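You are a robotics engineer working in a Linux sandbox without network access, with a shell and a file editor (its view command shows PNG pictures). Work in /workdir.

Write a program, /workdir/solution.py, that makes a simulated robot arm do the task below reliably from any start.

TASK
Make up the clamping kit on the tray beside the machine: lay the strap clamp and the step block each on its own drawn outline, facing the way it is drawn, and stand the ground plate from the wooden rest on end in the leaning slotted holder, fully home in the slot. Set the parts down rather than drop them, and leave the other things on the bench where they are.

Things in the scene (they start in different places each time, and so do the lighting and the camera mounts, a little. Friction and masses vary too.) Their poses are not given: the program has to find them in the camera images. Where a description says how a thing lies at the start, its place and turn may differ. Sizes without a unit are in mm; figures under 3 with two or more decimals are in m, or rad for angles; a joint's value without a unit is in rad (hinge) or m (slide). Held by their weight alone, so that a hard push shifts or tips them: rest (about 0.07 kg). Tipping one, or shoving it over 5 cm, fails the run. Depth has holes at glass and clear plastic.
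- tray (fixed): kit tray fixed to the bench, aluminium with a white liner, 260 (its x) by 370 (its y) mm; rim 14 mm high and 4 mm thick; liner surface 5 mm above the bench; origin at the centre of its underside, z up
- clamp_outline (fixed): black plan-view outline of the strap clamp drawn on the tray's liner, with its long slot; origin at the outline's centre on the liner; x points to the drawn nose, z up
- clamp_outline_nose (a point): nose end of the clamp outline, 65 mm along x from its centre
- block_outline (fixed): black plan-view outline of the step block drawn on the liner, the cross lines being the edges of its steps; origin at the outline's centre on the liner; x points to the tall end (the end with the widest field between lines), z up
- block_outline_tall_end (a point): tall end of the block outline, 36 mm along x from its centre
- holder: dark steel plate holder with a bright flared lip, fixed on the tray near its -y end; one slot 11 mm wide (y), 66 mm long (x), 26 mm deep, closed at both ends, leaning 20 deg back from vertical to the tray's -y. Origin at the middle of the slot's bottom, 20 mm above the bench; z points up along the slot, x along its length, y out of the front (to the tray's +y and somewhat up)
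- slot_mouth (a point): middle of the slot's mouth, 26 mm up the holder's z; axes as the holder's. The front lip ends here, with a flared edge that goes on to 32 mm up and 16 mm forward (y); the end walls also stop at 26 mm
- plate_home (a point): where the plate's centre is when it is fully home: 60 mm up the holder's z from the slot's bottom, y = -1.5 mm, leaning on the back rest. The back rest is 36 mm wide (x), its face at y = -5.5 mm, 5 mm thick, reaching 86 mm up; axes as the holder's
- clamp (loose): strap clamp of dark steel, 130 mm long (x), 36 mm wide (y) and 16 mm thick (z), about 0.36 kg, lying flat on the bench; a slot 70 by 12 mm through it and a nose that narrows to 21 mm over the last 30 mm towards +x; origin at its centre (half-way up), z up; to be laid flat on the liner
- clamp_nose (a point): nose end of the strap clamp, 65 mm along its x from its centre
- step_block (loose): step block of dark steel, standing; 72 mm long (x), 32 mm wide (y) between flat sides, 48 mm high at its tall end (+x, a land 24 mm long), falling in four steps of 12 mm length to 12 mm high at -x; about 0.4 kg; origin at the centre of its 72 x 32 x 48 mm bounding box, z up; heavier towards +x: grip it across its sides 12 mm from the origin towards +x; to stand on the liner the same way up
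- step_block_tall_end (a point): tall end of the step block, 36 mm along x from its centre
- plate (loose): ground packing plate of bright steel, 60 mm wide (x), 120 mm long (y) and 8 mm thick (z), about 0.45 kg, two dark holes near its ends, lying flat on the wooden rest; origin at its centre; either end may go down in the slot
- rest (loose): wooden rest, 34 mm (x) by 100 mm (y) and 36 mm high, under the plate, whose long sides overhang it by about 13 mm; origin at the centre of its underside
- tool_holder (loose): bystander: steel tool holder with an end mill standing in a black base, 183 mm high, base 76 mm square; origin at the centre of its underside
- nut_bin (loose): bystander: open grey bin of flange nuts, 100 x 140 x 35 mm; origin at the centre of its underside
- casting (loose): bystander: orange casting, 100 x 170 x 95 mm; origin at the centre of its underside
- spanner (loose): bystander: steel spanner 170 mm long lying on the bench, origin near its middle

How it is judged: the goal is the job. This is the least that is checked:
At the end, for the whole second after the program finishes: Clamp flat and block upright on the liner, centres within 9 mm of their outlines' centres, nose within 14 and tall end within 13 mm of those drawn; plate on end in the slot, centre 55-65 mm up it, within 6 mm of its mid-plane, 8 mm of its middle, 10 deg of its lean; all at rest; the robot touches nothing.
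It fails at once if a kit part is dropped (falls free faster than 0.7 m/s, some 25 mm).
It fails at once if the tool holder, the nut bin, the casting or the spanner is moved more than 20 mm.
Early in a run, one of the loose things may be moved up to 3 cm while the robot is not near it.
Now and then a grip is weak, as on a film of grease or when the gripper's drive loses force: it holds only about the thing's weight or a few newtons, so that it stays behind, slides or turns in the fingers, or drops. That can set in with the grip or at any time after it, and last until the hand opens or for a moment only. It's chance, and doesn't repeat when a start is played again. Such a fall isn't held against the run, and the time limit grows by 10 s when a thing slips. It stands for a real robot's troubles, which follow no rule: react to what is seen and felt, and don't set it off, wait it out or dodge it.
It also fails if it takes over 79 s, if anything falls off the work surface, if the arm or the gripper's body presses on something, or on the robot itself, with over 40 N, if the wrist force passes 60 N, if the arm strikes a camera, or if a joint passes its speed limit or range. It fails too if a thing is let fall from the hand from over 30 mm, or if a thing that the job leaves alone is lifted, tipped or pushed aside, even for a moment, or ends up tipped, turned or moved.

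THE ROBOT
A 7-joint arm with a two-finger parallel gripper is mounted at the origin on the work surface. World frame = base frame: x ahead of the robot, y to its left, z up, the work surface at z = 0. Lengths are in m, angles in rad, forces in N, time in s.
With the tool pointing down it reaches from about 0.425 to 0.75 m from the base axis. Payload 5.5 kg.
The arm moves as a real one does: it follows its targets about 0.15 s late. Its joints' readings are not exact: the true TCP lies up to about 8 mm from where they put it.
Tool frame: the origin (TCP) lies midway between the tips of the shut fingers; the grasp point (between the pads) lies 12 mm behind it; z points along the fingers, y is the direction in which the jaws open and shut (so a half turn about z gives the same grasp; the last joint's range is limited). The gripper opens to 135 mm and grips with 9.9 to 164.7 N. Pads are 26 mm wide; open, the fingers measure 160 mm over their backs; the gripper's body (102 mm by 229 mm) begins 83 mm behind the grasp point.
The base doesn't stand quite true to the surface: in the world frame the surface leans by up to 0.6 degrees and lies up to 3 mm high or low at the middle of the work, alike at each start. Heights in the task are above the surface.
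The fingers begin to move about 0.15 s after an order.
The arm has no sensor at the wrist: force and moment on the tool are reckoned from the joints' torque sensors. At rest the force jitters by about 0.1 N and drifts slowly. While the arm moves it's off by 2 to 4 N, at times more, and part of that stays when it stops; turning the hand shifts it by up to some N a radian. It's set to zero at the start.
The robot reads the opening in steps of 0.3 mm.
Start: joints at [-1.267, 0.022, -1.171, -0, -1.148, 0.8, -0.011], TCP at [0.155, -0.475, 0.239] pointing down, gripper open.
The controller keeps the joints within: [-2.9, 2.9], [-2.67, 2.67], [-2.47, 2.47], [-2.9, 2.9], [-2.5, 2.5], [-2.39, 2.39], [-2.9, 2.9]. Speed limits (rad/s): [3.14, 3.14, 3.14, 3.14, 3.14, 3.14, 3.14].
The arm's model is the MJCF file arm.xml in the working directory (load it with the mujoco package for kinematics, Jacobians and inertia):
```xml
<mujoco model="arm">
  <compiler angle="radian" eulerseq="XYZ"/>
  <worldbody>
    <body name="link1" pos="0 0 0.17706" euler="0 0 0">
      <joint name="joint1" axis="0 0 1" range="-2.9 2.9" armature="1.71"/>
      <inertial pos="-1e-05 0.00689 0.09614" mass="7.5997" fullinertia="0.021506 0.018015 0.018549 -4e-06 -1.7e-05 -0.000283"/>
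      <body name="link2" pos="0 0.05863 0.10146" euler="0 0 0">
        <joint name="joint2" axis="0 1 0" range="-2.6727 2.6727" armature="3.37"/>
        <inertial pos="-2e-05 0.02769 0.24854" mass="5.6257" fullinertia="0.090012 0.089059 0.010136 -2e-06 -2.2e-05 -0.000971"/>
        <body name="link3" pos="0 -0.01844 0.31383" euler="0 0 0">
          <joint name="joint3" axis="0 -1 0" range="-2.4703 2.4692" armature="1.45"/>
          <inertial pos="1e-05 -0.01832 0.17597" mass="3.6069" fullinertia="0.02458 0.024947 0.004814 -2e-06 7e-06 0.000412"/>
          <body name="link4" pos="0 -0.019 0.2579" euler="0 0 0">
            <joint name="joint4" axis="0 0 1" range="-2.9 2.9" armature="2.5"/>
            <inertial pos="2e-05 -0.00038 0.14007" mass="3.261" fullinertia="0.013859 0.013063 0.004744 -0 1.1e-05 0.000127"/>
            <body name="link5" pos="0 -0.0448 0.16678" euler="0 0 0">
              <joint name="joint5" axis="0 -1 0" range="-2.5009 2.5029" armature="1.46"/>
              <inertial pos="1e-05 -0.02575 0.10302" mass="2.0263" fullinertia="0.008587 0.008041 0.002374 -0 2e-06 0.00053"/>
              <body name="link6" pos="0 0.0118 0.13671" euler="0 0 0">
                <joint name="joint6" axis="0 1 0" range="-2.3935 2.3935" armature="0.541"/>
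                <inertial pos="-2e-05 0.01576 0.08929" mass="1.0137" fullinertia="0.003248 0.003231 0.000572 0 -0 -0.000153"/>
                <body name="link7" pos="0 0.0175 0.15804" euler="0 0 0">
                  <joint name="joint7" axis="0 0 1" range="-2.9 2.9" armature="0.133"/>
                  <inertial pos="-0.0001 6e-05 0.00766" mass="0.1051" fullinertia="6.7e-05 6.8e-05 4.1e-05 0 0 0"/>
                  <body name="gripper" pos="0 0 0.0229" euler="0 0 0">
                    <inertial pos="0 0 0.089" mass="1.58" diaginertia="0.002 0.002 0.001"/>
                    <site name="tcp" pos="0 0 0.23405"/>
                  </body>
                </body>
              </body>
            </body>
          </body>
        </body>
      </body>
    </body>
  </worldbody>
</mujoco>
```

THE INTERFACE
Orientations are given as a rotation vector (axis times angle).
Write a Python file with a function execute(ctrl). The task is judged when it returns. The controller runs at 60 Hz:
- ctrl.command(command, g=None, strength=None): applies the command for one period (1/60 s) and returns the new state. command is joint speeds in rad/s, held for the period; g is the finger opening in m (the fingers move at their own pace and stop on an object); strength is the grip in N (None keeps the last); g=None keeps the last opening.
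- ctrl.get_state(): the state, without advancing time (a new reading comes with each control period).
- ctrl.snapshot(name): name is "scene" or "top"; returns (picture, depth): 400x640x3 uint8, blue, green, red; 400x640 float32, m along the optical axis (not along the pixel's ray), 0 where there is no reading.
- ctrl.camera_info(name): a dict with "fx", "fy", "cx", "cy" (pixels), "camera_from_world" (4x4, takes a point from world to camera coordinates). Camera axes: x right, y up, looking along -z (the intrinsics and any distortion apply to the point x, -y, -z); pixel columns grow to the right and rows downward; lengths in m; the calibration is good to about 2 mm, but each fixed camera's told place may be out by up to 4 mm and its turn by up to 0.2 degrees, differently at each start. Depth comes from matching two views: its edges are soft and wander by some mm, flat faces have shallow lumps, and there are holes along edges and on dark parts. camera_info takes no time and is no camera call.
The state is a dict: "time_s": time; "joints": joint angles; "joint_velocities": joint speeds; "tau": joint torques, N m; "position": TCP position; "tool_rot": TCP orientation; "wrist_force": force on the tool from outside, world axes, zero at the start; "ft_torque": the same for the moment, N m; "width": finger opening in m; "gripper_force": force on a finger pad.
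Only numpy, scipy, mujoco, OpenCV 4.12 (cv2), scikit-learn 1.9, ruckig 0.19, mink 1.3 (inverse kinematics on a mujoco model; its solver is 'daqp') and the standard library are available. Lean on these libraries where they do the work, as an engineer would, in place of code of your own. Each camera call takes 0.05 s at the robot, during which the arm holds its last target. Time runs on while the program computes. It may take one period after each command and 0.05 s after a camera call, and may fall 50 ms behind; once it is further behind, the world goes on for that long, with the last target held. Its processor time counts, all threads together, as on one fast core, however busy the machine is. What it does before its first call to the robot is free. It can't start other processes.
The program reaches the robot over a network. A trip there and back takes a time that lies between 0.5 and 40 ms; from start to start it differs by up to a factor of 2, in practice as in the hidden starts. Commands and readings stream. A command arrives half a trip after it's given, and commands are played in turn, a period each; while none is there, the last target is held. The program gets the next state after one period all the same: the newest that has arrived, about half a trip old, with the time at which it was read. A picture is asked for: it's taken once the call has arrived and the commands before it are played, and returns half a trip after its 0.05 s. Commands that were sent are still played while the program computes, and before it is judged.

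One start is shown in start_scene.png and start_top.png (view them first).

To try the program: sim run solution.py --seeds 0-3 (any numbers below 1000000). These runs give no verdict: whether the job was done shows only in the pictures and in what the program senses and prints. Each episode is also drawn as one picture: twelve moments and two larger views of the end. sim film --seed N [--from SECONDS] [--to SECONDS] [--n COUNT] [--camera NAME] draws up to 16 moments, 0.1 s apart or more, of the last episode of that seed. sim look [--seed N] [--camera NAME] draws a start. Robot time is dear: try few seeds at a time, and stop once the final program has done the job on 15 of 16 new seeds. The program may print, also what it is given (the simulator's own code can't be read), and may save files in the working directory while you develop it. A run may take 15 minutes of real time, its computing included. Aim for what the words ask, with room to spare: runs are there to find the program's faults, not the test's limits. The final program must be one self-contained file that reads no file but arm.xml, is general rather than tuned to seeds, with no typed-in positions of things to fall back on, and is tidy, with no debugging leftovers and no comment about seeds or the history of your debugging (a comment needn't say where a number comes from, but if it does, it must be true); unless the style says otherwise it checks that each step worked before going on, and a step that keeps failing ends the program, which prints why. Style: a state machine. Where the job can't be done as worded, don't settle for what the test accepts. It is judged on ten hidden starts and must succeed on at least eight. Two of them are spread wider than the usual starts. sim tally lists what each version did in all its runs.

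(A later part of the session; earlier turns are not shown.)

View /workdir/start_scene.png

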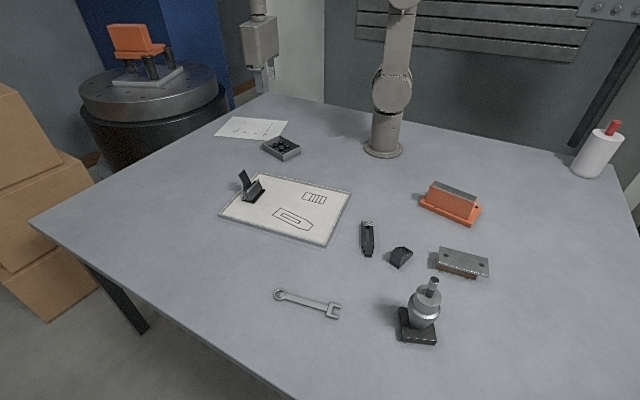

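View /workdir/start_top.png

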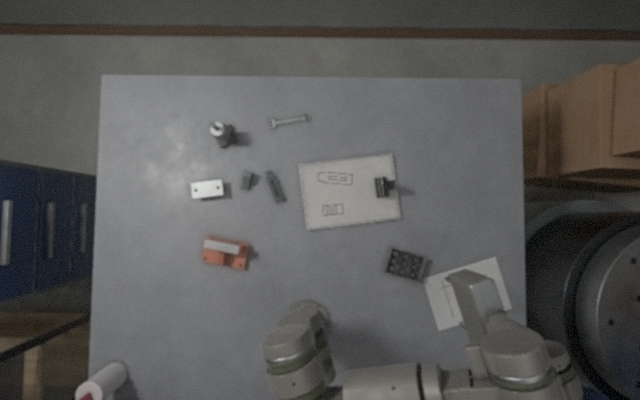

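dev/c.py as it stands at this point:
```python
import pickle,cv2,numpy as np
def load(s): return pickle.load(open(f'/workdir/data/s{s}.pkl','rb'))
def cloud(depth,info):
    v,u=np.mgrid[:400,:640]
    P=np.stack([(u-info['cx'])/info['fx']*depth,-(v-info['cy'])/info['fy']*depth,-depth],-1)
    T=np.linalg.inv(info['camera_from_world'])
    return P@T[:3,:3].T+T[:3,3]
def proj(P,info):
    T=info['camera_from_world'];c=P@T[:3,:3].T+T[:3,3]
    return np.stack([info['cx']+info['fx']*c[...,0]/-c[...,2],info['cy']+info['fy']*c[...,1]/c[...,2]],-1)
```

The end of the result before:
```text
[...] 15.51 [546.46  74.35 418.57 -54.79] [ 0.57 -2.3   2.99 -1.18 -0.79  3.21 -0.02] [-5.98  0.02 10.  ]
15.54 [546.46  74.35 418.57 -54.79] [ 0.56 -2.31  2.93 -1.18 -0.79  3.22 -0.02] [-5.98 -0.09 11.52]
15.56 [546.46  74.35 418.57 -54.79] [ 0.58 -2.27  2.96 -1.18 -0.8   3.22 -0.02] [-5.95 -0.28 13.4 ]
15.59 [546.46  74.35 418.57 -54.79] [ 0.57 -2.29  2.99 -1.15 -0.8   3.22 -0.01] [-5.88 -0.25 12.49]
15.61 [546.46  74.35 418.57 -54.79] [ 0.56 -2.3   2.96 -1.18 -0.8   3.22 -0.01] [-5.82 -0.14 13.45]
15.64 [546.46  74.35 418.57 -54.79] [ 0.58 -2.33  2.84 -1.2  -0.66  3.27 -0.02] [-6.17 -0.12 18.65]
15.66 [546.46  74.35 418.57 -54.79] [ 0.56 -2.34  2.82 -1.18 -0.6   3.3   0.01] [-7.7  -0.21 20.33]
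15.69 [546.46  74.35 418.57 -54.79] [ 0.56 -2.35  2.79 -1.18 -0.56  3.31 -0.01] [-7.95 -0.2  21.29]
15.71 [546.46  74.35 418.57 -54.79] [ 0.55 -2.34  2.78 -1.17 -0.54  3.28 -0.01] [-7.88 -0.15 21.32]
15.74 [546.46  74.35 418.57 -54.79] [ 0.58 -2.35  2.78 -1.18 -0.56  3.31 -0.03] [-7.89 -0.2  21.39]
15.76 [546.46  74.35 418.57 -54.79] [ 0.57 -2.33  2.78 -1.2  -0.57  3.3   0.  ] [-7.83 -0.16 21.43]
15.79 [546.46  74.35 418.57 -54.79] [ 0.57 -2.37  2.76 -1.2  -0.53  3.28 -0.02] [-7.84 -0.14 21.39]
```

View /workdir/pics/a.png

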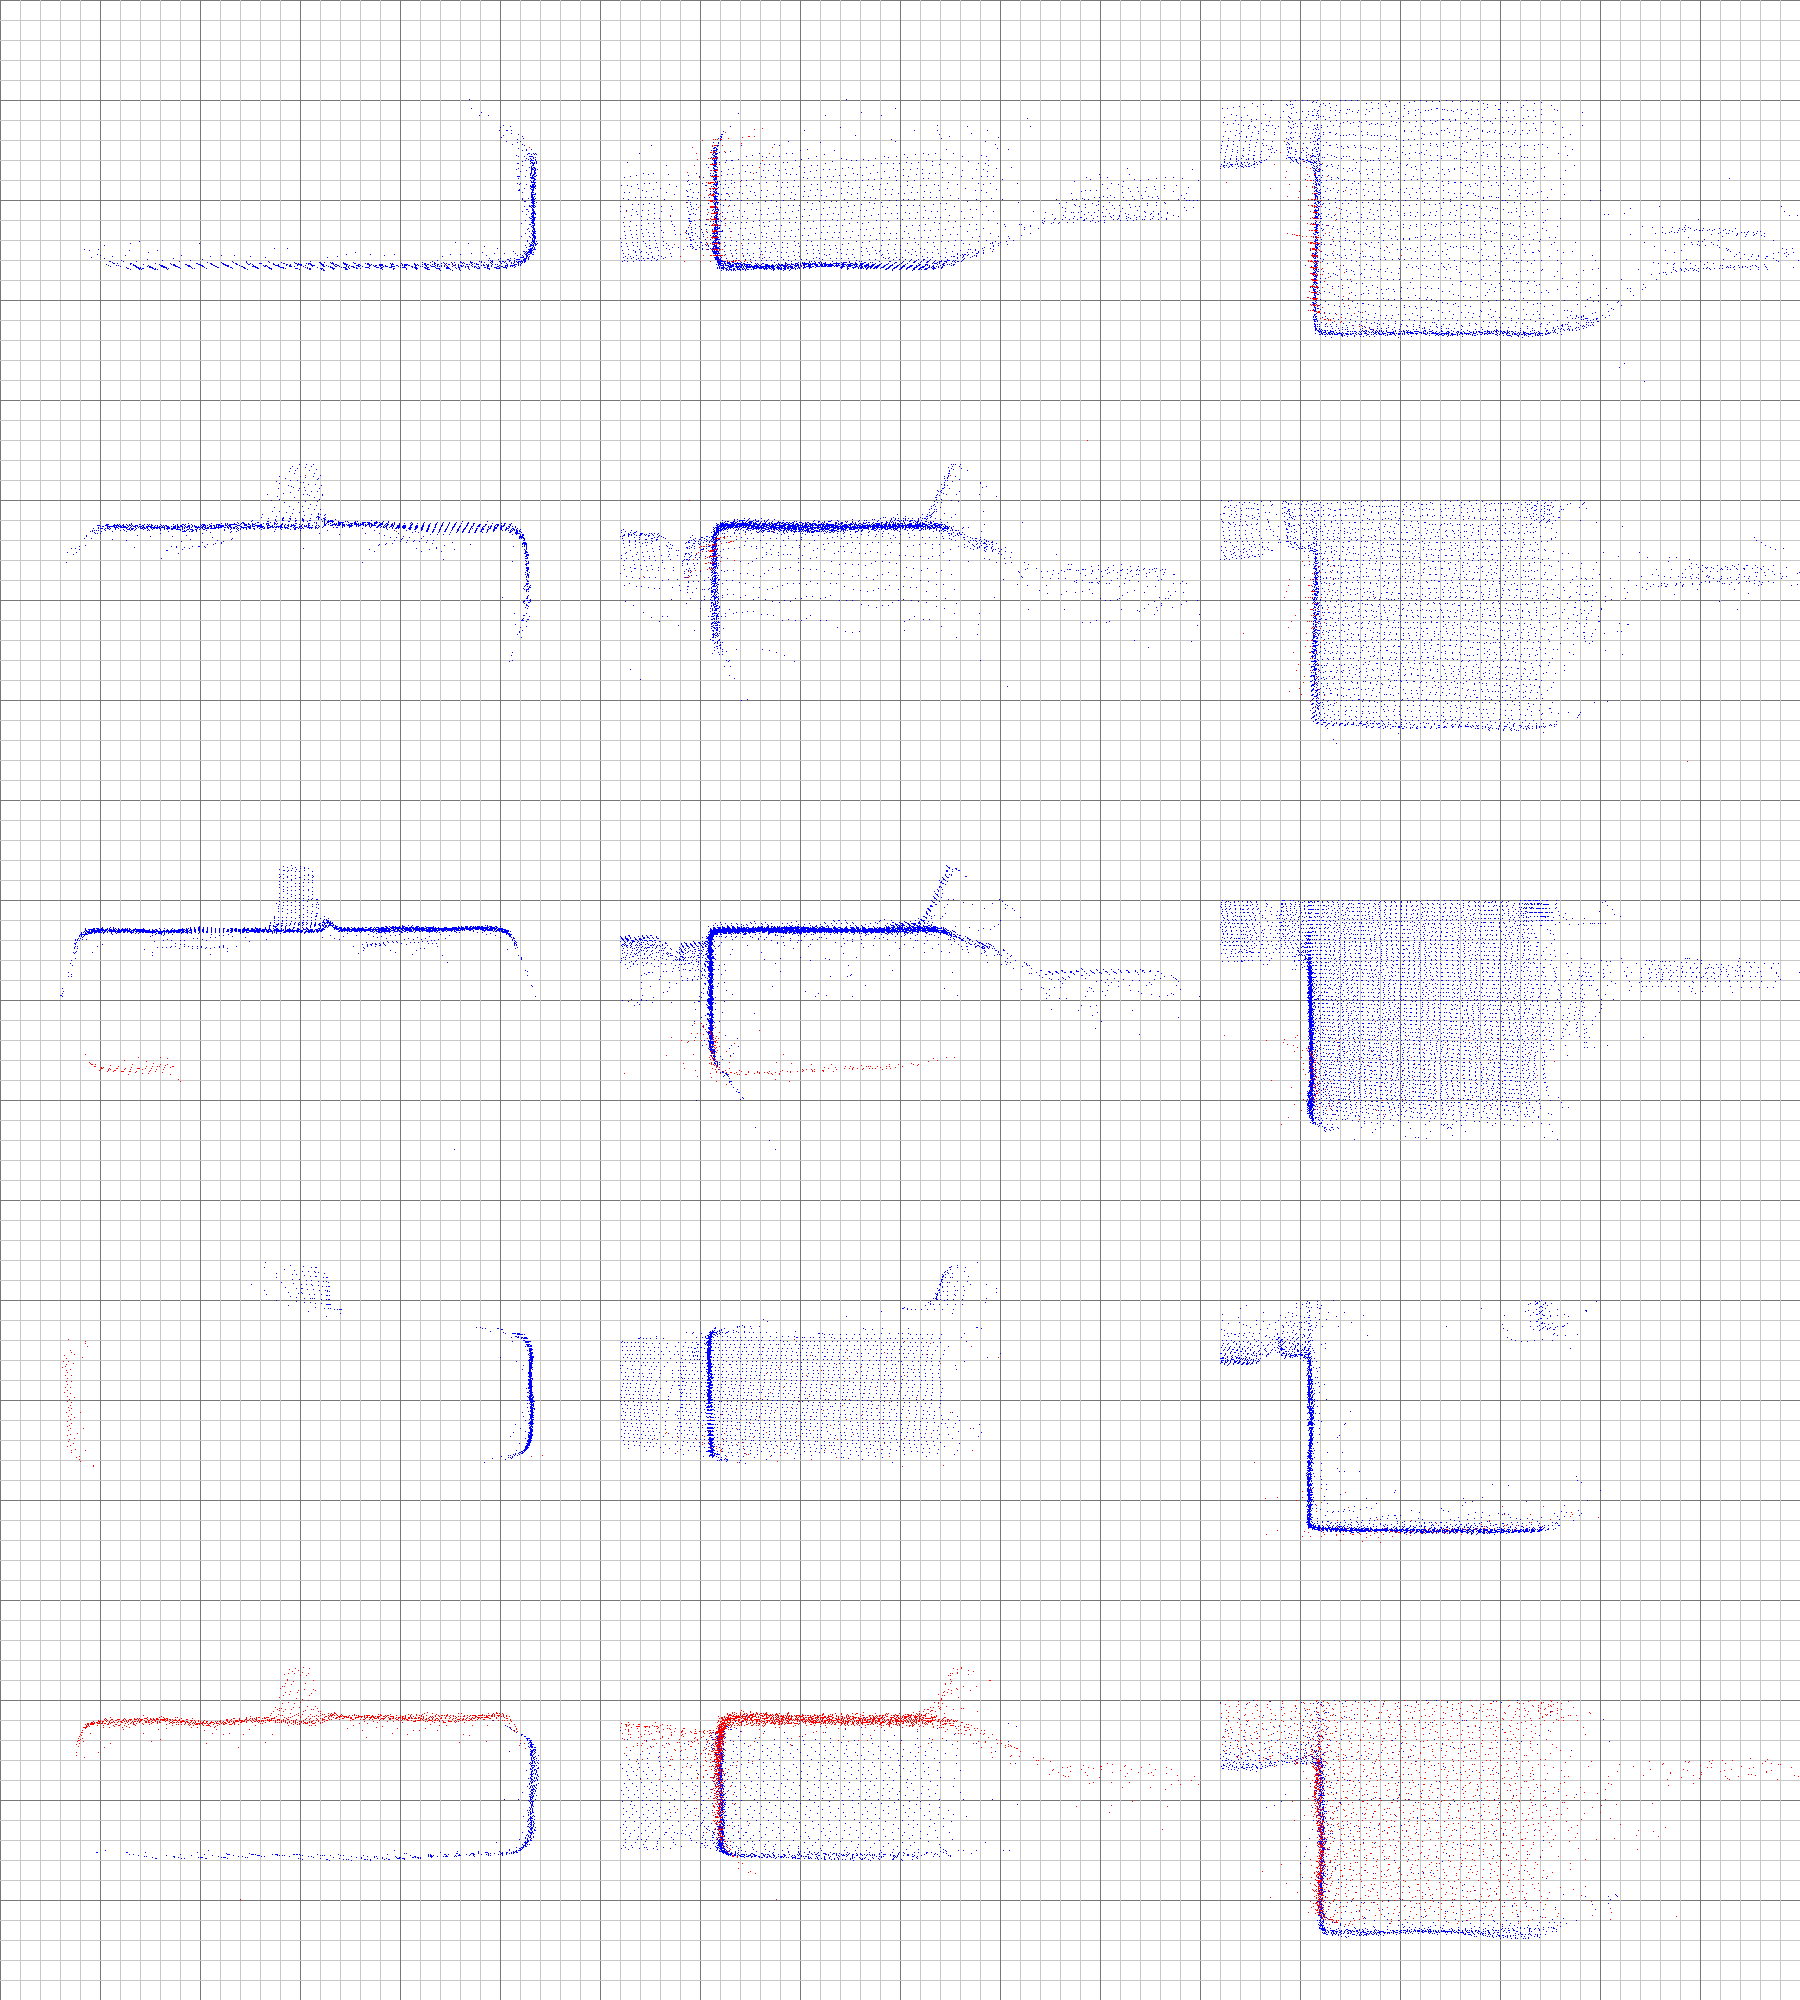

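```bash
cd /workdir; cat > dev/p.py <<'E'
import numpy as np, cv2
from scipy.spatial import ConvexHull
from scipy.spatial.transform import Rotation
cv2.setNumThreads(1)
MM=1e-3
def frame(pos=(0,0,0),rotvec=(0,0,0)):
    T=np.eye(4);T[:3,:3]=cv2.Rodrigues(np.array(rotvec,float))[0];T[:3,3]=pos;return T
def apply(T,p): return p@T[:3,:3].T+T[:3,3]
inv=np.linalg.inv
class Solid:
    def __init__(s,v):
        s.vertices=np.array(v,float)*MM
        s.planes=np.unique(ConvexHull(s.vertices).equations.round(7),axis=0)
def box(x,y,z): return Solid([(a,b,c) for a in x for b in y for c in z])
def prism(poly,z): return Solid([(a,b,c) for a,b in poly for c in z])
class Cam:
    blur=1.0
    def __init__(s,info,shots):
        s.f=np.array([info['fx'],info['fy']]);s.c=np.array([info['cx'],info['cy']])
        s.pose=inv(info['camera_from_world'])@np.diag([1,-1,-1,1.]);s.scale=1
        v,u=np.mgrid[:400,:640];s.rays=np.dstack([(u-s.c[0])/s.f[0],(v-s.c[1])/s.f[1],np.ones_like(u)]).astype(np.float32)
        s.set(shots)
        P=s.cloud()[::3,::3].reshape(-1,3);P=P[(abs(P[:,0]-.55)<.35)&(abs(P[:,1])<.55)&(abs(P[:,2])<.03)]
        A=np.c_[P[:,0]-.55,P[:,1],np.ones(len(P))];w=np.ones(len(P),bool)
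        for t in(.008,.004,.003,.003,.003):
            x=np.linalg.lstsq(A[w],P[w,2])[0];w=abs(A@x-P[:,2])<t
        s.pose=frame((.55,0,0),(-x[1],x[0],0))@frame((-.55,0,0))@s.pose
        s.scale=s.pose[2,3]/(s.pose[2,3]-x[2]);s.set(shots)
    def set(s,shots):
        D=np.array([b for a,b in shots]);n=(D>0).sum(0);s.depth=(D.sum(0)/np.maximum(n,1)*s.scale).astype(np.float32)
        s.img=np.mean([a for a,b in shots],0)
    def cloud(s): return apply(s.pose,s.rays*s.depth[...,None])
    def project(s,P):
        c=apply(inv(s.pose),P);return c[...,:2]/c[...,2:]*s.f+s.c
class Patch:
    def __init__(s,cam,pts,margin,floor,fixed=()):
        uv=cam.project(pts);lo=np.maximum(uv.min(0)-margin,0).astype(int);hi=np.minimum(uv.max(0)+margin,(640,400)).astype(int)
        s.cam=cam;s.lo=lo;s.size=tuple(hi-lo);s.seen=cam.depth[lo[1]:hi[1],lo[0]:hi[0]]
        u,v=np.meshgrid(*[(np.arange(2*a,2*b)/2-.25-c)/f for a,b,c,f in zip(lo,hi,cam.c,cam.f)])
        s.shape=u.shape;s.rays=np.array([u.ravel(),v.ravel(),np.ones(u.size)],np.float32)
        s.back=(cam.pose[2,:3]@s.rays/(floor-cam.pose[2,3])).astype(np.float32)
        for sol,T in fixed:s.back=s.cast(sol,T)
    def cast(s,solids,T):
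        M=inv(T)@s.cam.pose;w=s.back
        for so in solids:
            p=so.planes@M;c=(p[:,:3]/-p[:,3:]).astype(np.float32);fr=p[:,3]>0
            a=(c[fr]@s.rays).min(0);b=(c[~fr]@s.rays).max(0)
            w=np.maximum(w,a*(a>b))
        return w
    def render(s,solids,T):
        return cv2.GaussianBlur(cv2.resize((1/s.cast(solids,T)).reshape(s.shape),s.size,interpolation=cv2.INTER_AREA),(0,0),s.cam.blur)
def fit(solids,T,cams,axes=(0,1,5),floor=0,fixed=(),iters=8,ret=False):
    V=np.vstack([s.vertices for s in solids]);ps=[Patch(c,apply(T,V),7,floor,fixed) for c in cams]
    rad=np.linalg.norm(V,axis=1).max();step=np.array([.0015]*3+[.0015/rad*1.5]*3);E=np.eye(6)[list(axes)]*step
    def mv(T,d):
        o=frame(rotvec=d[3:])@T;o[:3,3]=T[:3,3]+d[:3];return o
    for it in range(iters):
        H=np.eye(len(axes))*1e-3;g=0;cost=[]
        for p in ps:
            D=p.render(solids,T);gy,gx=np.gradient(D);sig=np.sqrt(.0025**2+.25*(gx**2+gy**2))
            r=((p.seen-D)/sig*(p.seen>0)).ravel();w=(p.seen>0).ravel()/(1+(r/2.5)**2)
            J=np.array([((p.render(solids,mv(T,e))-p.render(solids,mv(T,-e)))/2/sig).ravel() for e in E])
            H=H+(J*w)@J.T;g=g+(J*w)@r;cost.append(np.log1p((r/2.5)**2).mean())
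        d=np.linalg.solve(H,g);T=mv(T,d@E)
        if abs(d).max()<.05:break
    if ret:return T,cost,[(p.seen,p.render(solids,T)) for p in ps]
    return T,cost
CELL=.004;ORG=np.array([.1,-.65]);SH=(215,325)
def hmap(P):
    P=P[(P[:,2]<.21)&(P[:,2]>-.02)];ij=((P[:,:2]-ORG)/CELL).round().astype(int);k=((ij>=0)&(ij<SH)).all(1)
    i=np.ravel_multi_index(ij[k].T,SH);a,n=[cv2.GaussianBlur(np.bincount(i,w,SH[0]*SH[1]).reshape(SH).astype(np.float32),(0,0),.6) for w in(P[k,2],None)]
    return a/np.maximum(n,.02)
def plan(solids,T,n):
    g=(np.arange(2*(2*n+1))/2-.25-n)*CELL;x,y=np.meshgrid(g,g,indexing='ij');xy=np.array([x.ravel(),y.ravel(),np.ones(x.size)]);h=np.zeros(x.size)
    for s in solids:
        p=s.planes@inv(T);nz=np.where(abs(p[:,2])<1e-6,1e-6,p[:,2]);z=-(p[:,[0,1,3]]@xy)/nz[:,None]
        a=z[nz>0].min(0);b=z[nz<0].max(0);h=np.maximum(h,a*(a>b))
    return cv2.resize(h.reshape(x.shape).astype(np.float32),(2*n+1,)*2,interpolation=cv2.INTER_AREA)
def search(H,solids,T,step=10,span=360,cap=1):
    V=apply(T,np.vstack([s.vertices for s in solids]));n=int(np.hypot(V[:,0],V[:,1]).max()/CELL)+4
    t0=plan(solids,T,n);m0=cv2.dilate((t0>0).astype(np.float32),np.ones((5,5)));t0=np.minimum(cv2.GaussianBlur(t0,(0,0),1),cap);H=np.minimum(H,cap)
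    H=cv2.copyMakeBorder(H,n,n,n,n,cv2.BORDER_CONSTANT);best=(9,)
    for a in range(0,span,step):
        M=cv2.getRotationMatrix2D((n,n),a,1);t,m=[cv2.warpAffine(i,M,i.shape) for i in(t0,m0)]
        c=(cv2.matchTemplate(H*H,m,cv2.TM_CCORR)-2*cv2.matchTemplate(H,t*m,cv2.TM_CCORR))/(t*t*m).sum()+1
        i=np.unravel_index(c.argmin(),c.shape)
        if c[i]<best[0]:best=(c[i],frame((*(ORG+np.array(i)*CELL),0),(0,0,np.radians(a)))@T)
    return best
SL=(-45,25)
CLAMP=[box((-65,SL[0]),(-18,18),(-8,8)),box(SL,(6,18),(-8,8)),box(SL,(-18,-6),(-8,8)),prism([(SL[1],18),(35,18),(65,10.5),(65,-10.5),(35,-18),(SL[1],-18)],(-8,8))]
BLOCK=[box((-36+12*i,36),(-16,16),(-24,-12+9*i)) for i in range(5)]
PLATE=[box((-30,30),(-60,60),(-4,4))]
REST=[box((-17,17),(-50,50),(-40,-4))]
TRAY=[box((-130,130),(-185,185),(0,5))]+[box((s*126,s*130),(-185,185),(0,14)) for s in(1,-1)]+[box((-130,130),(s*181,s*185),(0,14)) for s in(1,-1)]
HOLDER=[box((-18,18),(-10.5,-5.5),(0,86)),box((-38,38),(-10.5,-5.5),(-15,26)),box((-38,38),(5.5,10.5),(-15,26)),box((33,38),(-10,10),(-15,26)),box((-38,-33),(-10,10),(-15,26)),box((-38,38),(-10,10),(-15,0)),Solid([(x,y,z) for x in(-38,38) for y,z in((5.5,26),(16,32),(17.5,29.5),(7,23.5))])]
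HT=frame((0,0,.02),(np.radians(20),0,0))
def yaw(T):return np.degrees(np.arctan2(T[1,0],T[0,0]))
E
cat > dev/t1.py <<'E'
import sys;sys.path.insert(0,'dev')
from c import load
from p import *
import time,pickle
np.set_printoptions(precision=1,suppress=True,linewidth=200)
out=[]
for s in range(12):
    d=load(s);t=time.time();cams=[Cam(d['info'][n],d[n][:4]) for n in('top','scene')]
    H=hmap(cams[0].cloud().reshape(-1,3));res={}
    for name,sol,T,kw in(('tray',TRAY,frame(),dict(step=4,span=180,cap=.008)),('holder',HOLDER,HT,{}),('clamp',CLAMP,frame((0,0,.008)),{}),('block',BLOCK,frame((0,0,.024)),{}),('plate',PLATE+REST,frame((0,0,.04)),dict(span=180))):
        t=time.time();c,T=search(H,sol,T,**kw);t1=time.time()
        R=[fit(sol,T,[cam],floor=.005*(name=='holder')) for cam in cams];res[name]=[r[0] for r in R]
        print(s,name,'%.2f'%c,R[0][0][:2,3]*1e3,'%.1f'%yaw(R[0][0]),'| d',(R[1][0]-R[0][0])[:2,3]*1e3,'%.1f'%(yaw(R[1][0])-yaw(R[0][0])),'cost %.3f %.3f'%(R[0][1][0],R[1][1][0]),'t %.2f %.2f'%(t1-t,time.time()-t1))
    print('   holder in tray',[((inv(res['tray'][i])@res['holder'][i])[:2,3]*1e3,round(yaw(inv(res['tray'][i])@res['holder'][i]),1)) for i in(0,1)])
    out.append(res)
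pickle.dump(out,open('data/fits.pkl','wb'))
E
OMP_NUM_THREADS=1 OPENBLAS_NUM_THREADS=1 python3 dev/t1.py
```

```text
0 tray 0.12 [ 461.9 -188. ] 168.7 | d [ 2.1 -1.2] 0.3 cost 0.169 0.290 t 0.14 0.03
0 holder 0.12 [ 437.2 -310.4] -10.7 | d [3.3 0.7] 1.2 cost 0.157 0.333 t 0.04 0.02
0 clamp 0.05 [440.1 216.9] 70.3 | d [-0.  -1.4] -0.6 cost 0.079 0.058 t 0.04 0.01
0 block 0.04 [532.  110.5] -86.0 | d [ 3.8 -1.4] -2.6 cost 0.077 0.056 t 0.04 0.01
0 plate 0.03 [383. 377.] 4.7 | d [0.1 0.7] -0.9 cost 0.082 0.754 t 0.02 0.01
   holder in tray [(array([  0.3, 124.9]), np.float64(-179.4)), (array([  0.1, 122.7]), np.float64(-178.6))]
1 tray 0.12 [583.1 -96.3] 10.3 | d [ 9.3 -0. ] -0.2 cost 0.183 0.180 t 0.14 0.04
1 holder 0.14 [ 604.8 -218.5] 10.1 | d [11.1  0.9] -0.1 cost 0.163 0.335 t 0.04 0.02
1 clamp 0.07 [561.5 205.5] 18.1 | d [ 8.9 -0.7] -0.2 cost 0.084 0.055 t 0.04 0.01
1 block 0.04 [376.2 213.4] -29.1 | d [10.2 -0.8] 2.6 cost 0.114 0.066 t 0.04 0.01
1 plate 0.03 [528.1 413. ] 13.0 | d [ 9.4 -0.6] -1.9 cost 0.064 0.106 t 0.02 0.01
   holder in tray [(array([  -0.5, -124.2]), np.float64(-0.3)), (array([   1.9, -123.6]), np.float64(-0.3))]
2 tray 0.13 [ 459.7 -283.8] 170.7 | d [-2.6  2.9] -0.1 cost 0.209 0.242 t 0.15 0.04
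2 holder 0.15 [ 438.4 -407.5] -10.6 | d [-1.6  4.8] 2.7 cost 0.247 0.476 t 0.04 0.02
2 clamp 0.06 [558.9 111.5] 88.5 | d [-3.6  0.7] 1.3 cost 0.106 0.042 t 0.04 0.01
2 block 0.07 [670.8 202.2] -56.2 | d [-2.  -0.8] 1.2 cost 0.084 0.039 t 0.04 0.01
2 plate 0.03 [447.8 283.6] 172.4 | d [-3.4  2.5] -1.0 cost 0.073 0.707 t 0.02 0.01
   holder in tray [(array([  1. , 125.5]), np.float64(178.7)), (array([  0.1, 123.5]), np.float64(-178.5))]
3 tray 0.12 [ 538.3 -171.6] 2.3 | d [3.7 5.4] -0.6 cost 0.200 0.185 t 0.15 0.04
3 holder 0.16 [ 541.9 -295.8] 1.6 | d [6.3 7. ] -1.5 cost 0.206 0.395 t 0.04 0.02
3 clamp 0.07 [595.5 229.6] 31.1 | d [3.4 4.9] 0.0 cost 0.101 0.058 t 0.04 0.01
3 block 0.03 [477.9 154.4] -88.5 | d [5.8 6.6] -3.6 cost 0.071 0.045 t 0.04 0.01
3 plate 0.02 [579.2 364.3] 7.7 | d [3.8 3.1] 1.3 cost 0.191 1.592 t 0.02 0.01
   holder in tray [(array([  -1.4, -124.3]), np.float64(-0.7)), (array([   2.5, -122.7]), np.float64(-1.6))]
4 tray 0.14 [ 482.8 -125.9] 169.7 | d [-1.3  0.5] 0.5 cost 0.236 0.245 t 0.15 0.05
4 holder 0.11 [ 463.7 -248.8] -13.0 | d [-2.5 -0.4] 2.4 cost 0.159 0.475 t 0.04 0.02
4 clamp 0.10 [490.3 226.3] 75.5 | d [-3.   4.1] 2.5 cost 0.095 0.135 t 0.04 0.01
4 block 0.04 [627.3  94.3] -20.4 | d [-3. -1.] 2.4 cost 0.104 0.111 t 0.04 0.01
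4 plate 0.03 [453.1 416.4] -1.1 | d [-2.6  2.7] 0.6 cost 0.092 0.681 t 0.02 0.01
   holder in tray [(array([ -3.3, 124.3]), np.float64(177.4)), (array([ -1.2, 125.4]), np.float64(179.3))]
5 tray 0.13 [ 530.1 -204.8] 174.9 | d [4.3 0.2] 0.1 cost 0.204 0.248 t 0.15 0.03
5 holder 0.14 [ 518.8 -327.6] -4.7 | d [ 5.5 -1.1] 0.5 cost 0.212 0.510 t 0.04 0.02
5 clamp 0.05 [652.1  79.1] 40.5 | d [4.1 2.6] 0.6 cost 0.084 0.051 t 0.04 0.01
5 block 0.07 [532.3 193.5] -39.0 | d [1.6 0.1] -2.5 cost 0.095 0.060 t 0.04 0.01
5 plate 0.02 [454.8 332.3] 8.3 | d [-0.3 -0.9] -1.8 cost 0.082 0.355 t 0.02 0.01
   holder in tray [(array([  0.3, 123.4]), np.float64(-179.6)), (array([ -0.7, 124.6]), np.float64(-179.2))]
6 tray 0.13 [ 529.4 -198.6] 177.0 | d [2.6 0.4] 0.4 cost 0.194 0.239 t 0.14 0.03
6 holder 0.14 [ 522.6 -323. ] -2.4 | d [ 2.5 -0.7] 2.3 cost 0.210 0.419 t 0.04 0.02
6 clamp 0.09 [604.   62.9] -6.2 | d [1.5 1. ] 2.0 cost 0.081 0.093 t 0.04 0.01
6 block 0.07 [637.1 236.1] -28.4 | d [1.3 1.2] 2.6 cost 0.063 0.032 t 0.04 0.01
6 plate 0.03 [458.2 318.6] 5.7 | d [ 0.5 -1.9] 0.4 cost 0.089 0.749 t 0.02 0.01
   holder in tray [(array([  0.3, 124.5]), np.float64(-179.3)), (array([  1.2, 125.6]), np.float64(-177.4))]
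7 tray 0.13 [ 580.4 -151.8] 173.7 | d [0.9 4.4] 0.1 cost 0.190 0.203 t 0.14 0.05
7 holder 0.09 [ 568.6 -277.6] -5.5 | d [0.4 5.2] -1.7 cost 0.127 0.374 t 0.04 0.02
7 clamp 0.09 [439.3  92.7] 64.8 | d [2.3 5.3] -1.3 cost 0.087 0.130 t 0.04 0.01
7 block 0.02 [589.9 116.8] -77.0 | d [-0.9  4.7] -2.9 cost 0.101 0.090 t 0.04 0.01
7 plate 0.02 [504.  367.7] 167.8 | d [3.1 4.3] -0.4 cost 0.082 0.152 t 0.02 0.01
   holder in tray [(array([ -2.2, 126.3]), np.float64(-179.1)), (array([ -1.3, 125.6]), np.float64(179.1))]
8 tray 0.15 [ 489.3 -107.7] 6.3 | d [7.8 4.5] 0.2 cost 0.203 0.205 t 0.14 0.05
8 holder 0.11 [ 502.5 -231.2] 7.9 | d [11.   5.7] -2.0 cost 0.188 0.324 t 0.04 0.02
8 clamp 0.16 [472.6 193.2] 24.9 | d [8.9 3.2] 0.5 cost 0.091 0.059 t 0.04 0.01
8 block 0.03 [674.   39.8] -23.7 | d [8.5 4.2] 2.8 cost 0.072 0.102 t 0.04 0.01
8 plate 0.02 [433.3 394.8] 167.9 | d [10.6  1.6] -0.2 cost 0.084 0.269 t 0.02 0.01
   holder in tray [(array([  -0.5, -124.2]), np.float64(1.6)), (array([   2.3, -123.4]), np.float64(-0.6))]
9 tray 0.14 [ 509.5 -272.3] 6.3 | d [-2.1  1.9] 0.3 cost 0.200 0.253 t 0.13 0.04
9 holder 0.13 [ 521.9 -395.4] 10.6 | d [0.2 2.6] -6.0 cost 0.200 0.351 t 0.04 0.02
9 clamp 0.13 [549.5 197.5] 45.0 | d [-1.6  0.8] 0.6 cost 0.246 0.046 t 0.04 0.01
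9 block 0.01 [534.1  56.6] -58.2 | d [-3.3  2.2] 1.5 cost 0.072 0.073 t 0.04 0.01
9 plate 0.02 [473.3 306.8] 12.0 | d [-4.2 -0. ] 2.9 cost 0.081 0.427 t 0.02 0.01
   holder in tray [(array([  -1.1, -123.8]), np.float64(4.4)), (array([   0.6, -123.4]), np.float64(-2.0))]
10 tray 0.10 [ 479.1 -132.3] 172.1 | d [7.9 2.7] -0.1 cost 0.183 0.207 t 0.14 0.03
10 holder 0.12 [ 461.1 -255.3] -7.0 | d [8.8 2.7] -4.6 cost 0.146 0.528 t 0.04 0.01
10 clamp 0.07 [550.3 232.2] 37.8 | d [6.7 2.3] 0.2 cost 0.170 0.162 t 0.04 0.01
10 block 0.06 [637.7 185.5] -59.6 | d [5.3 3.8] 3.7 cost 0.097 0.087 t 0.04 0.01
10 plate 0.01 [439.7 401.3] -2.0 | d [8.1 0.8] 0.9 cost 0.064 0.343 t 0.02 0.01
   holder in tray [(array([  0.9, 124.3]), np.float64(-179.1)), (array([ -0.1, 124.2]), np.float64(176.3))]
11 tray 0.20 [ 437.5 -308. ] 169.4 | d [ 7.9 -3. ] 0.0 cost 0.239 0.272 t 0.13 0.04
11 holder 0.14 [ 413.4 -430.9] -9.5 | d [10.2 -1.7] -2.0 cost 0.266 0.601 t 0.04 0.02
11 clamp 0.09 [412.2  83.2] 40.4 | d [ 6.3 -2.5] -0.5 cost 0.079 0.044 t 0.04 0.01
11 block 0.03 [627.7  60.6] -10.5 | d [ 5.5 -3. ] -1.2 cost 0.066 0.038 t 0.04 0.01
11 plate 0.02 [404.5 223.9] -1.5 | d [ 7.9 -3.7] -1.1 cost 0.074 0.569 t 0.02 0.01
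   holder in tray [(array([  1. , 125.3]), np.float64(-178.9)), (array([ -1. , 123.6]), np.float64(179.1))]
```

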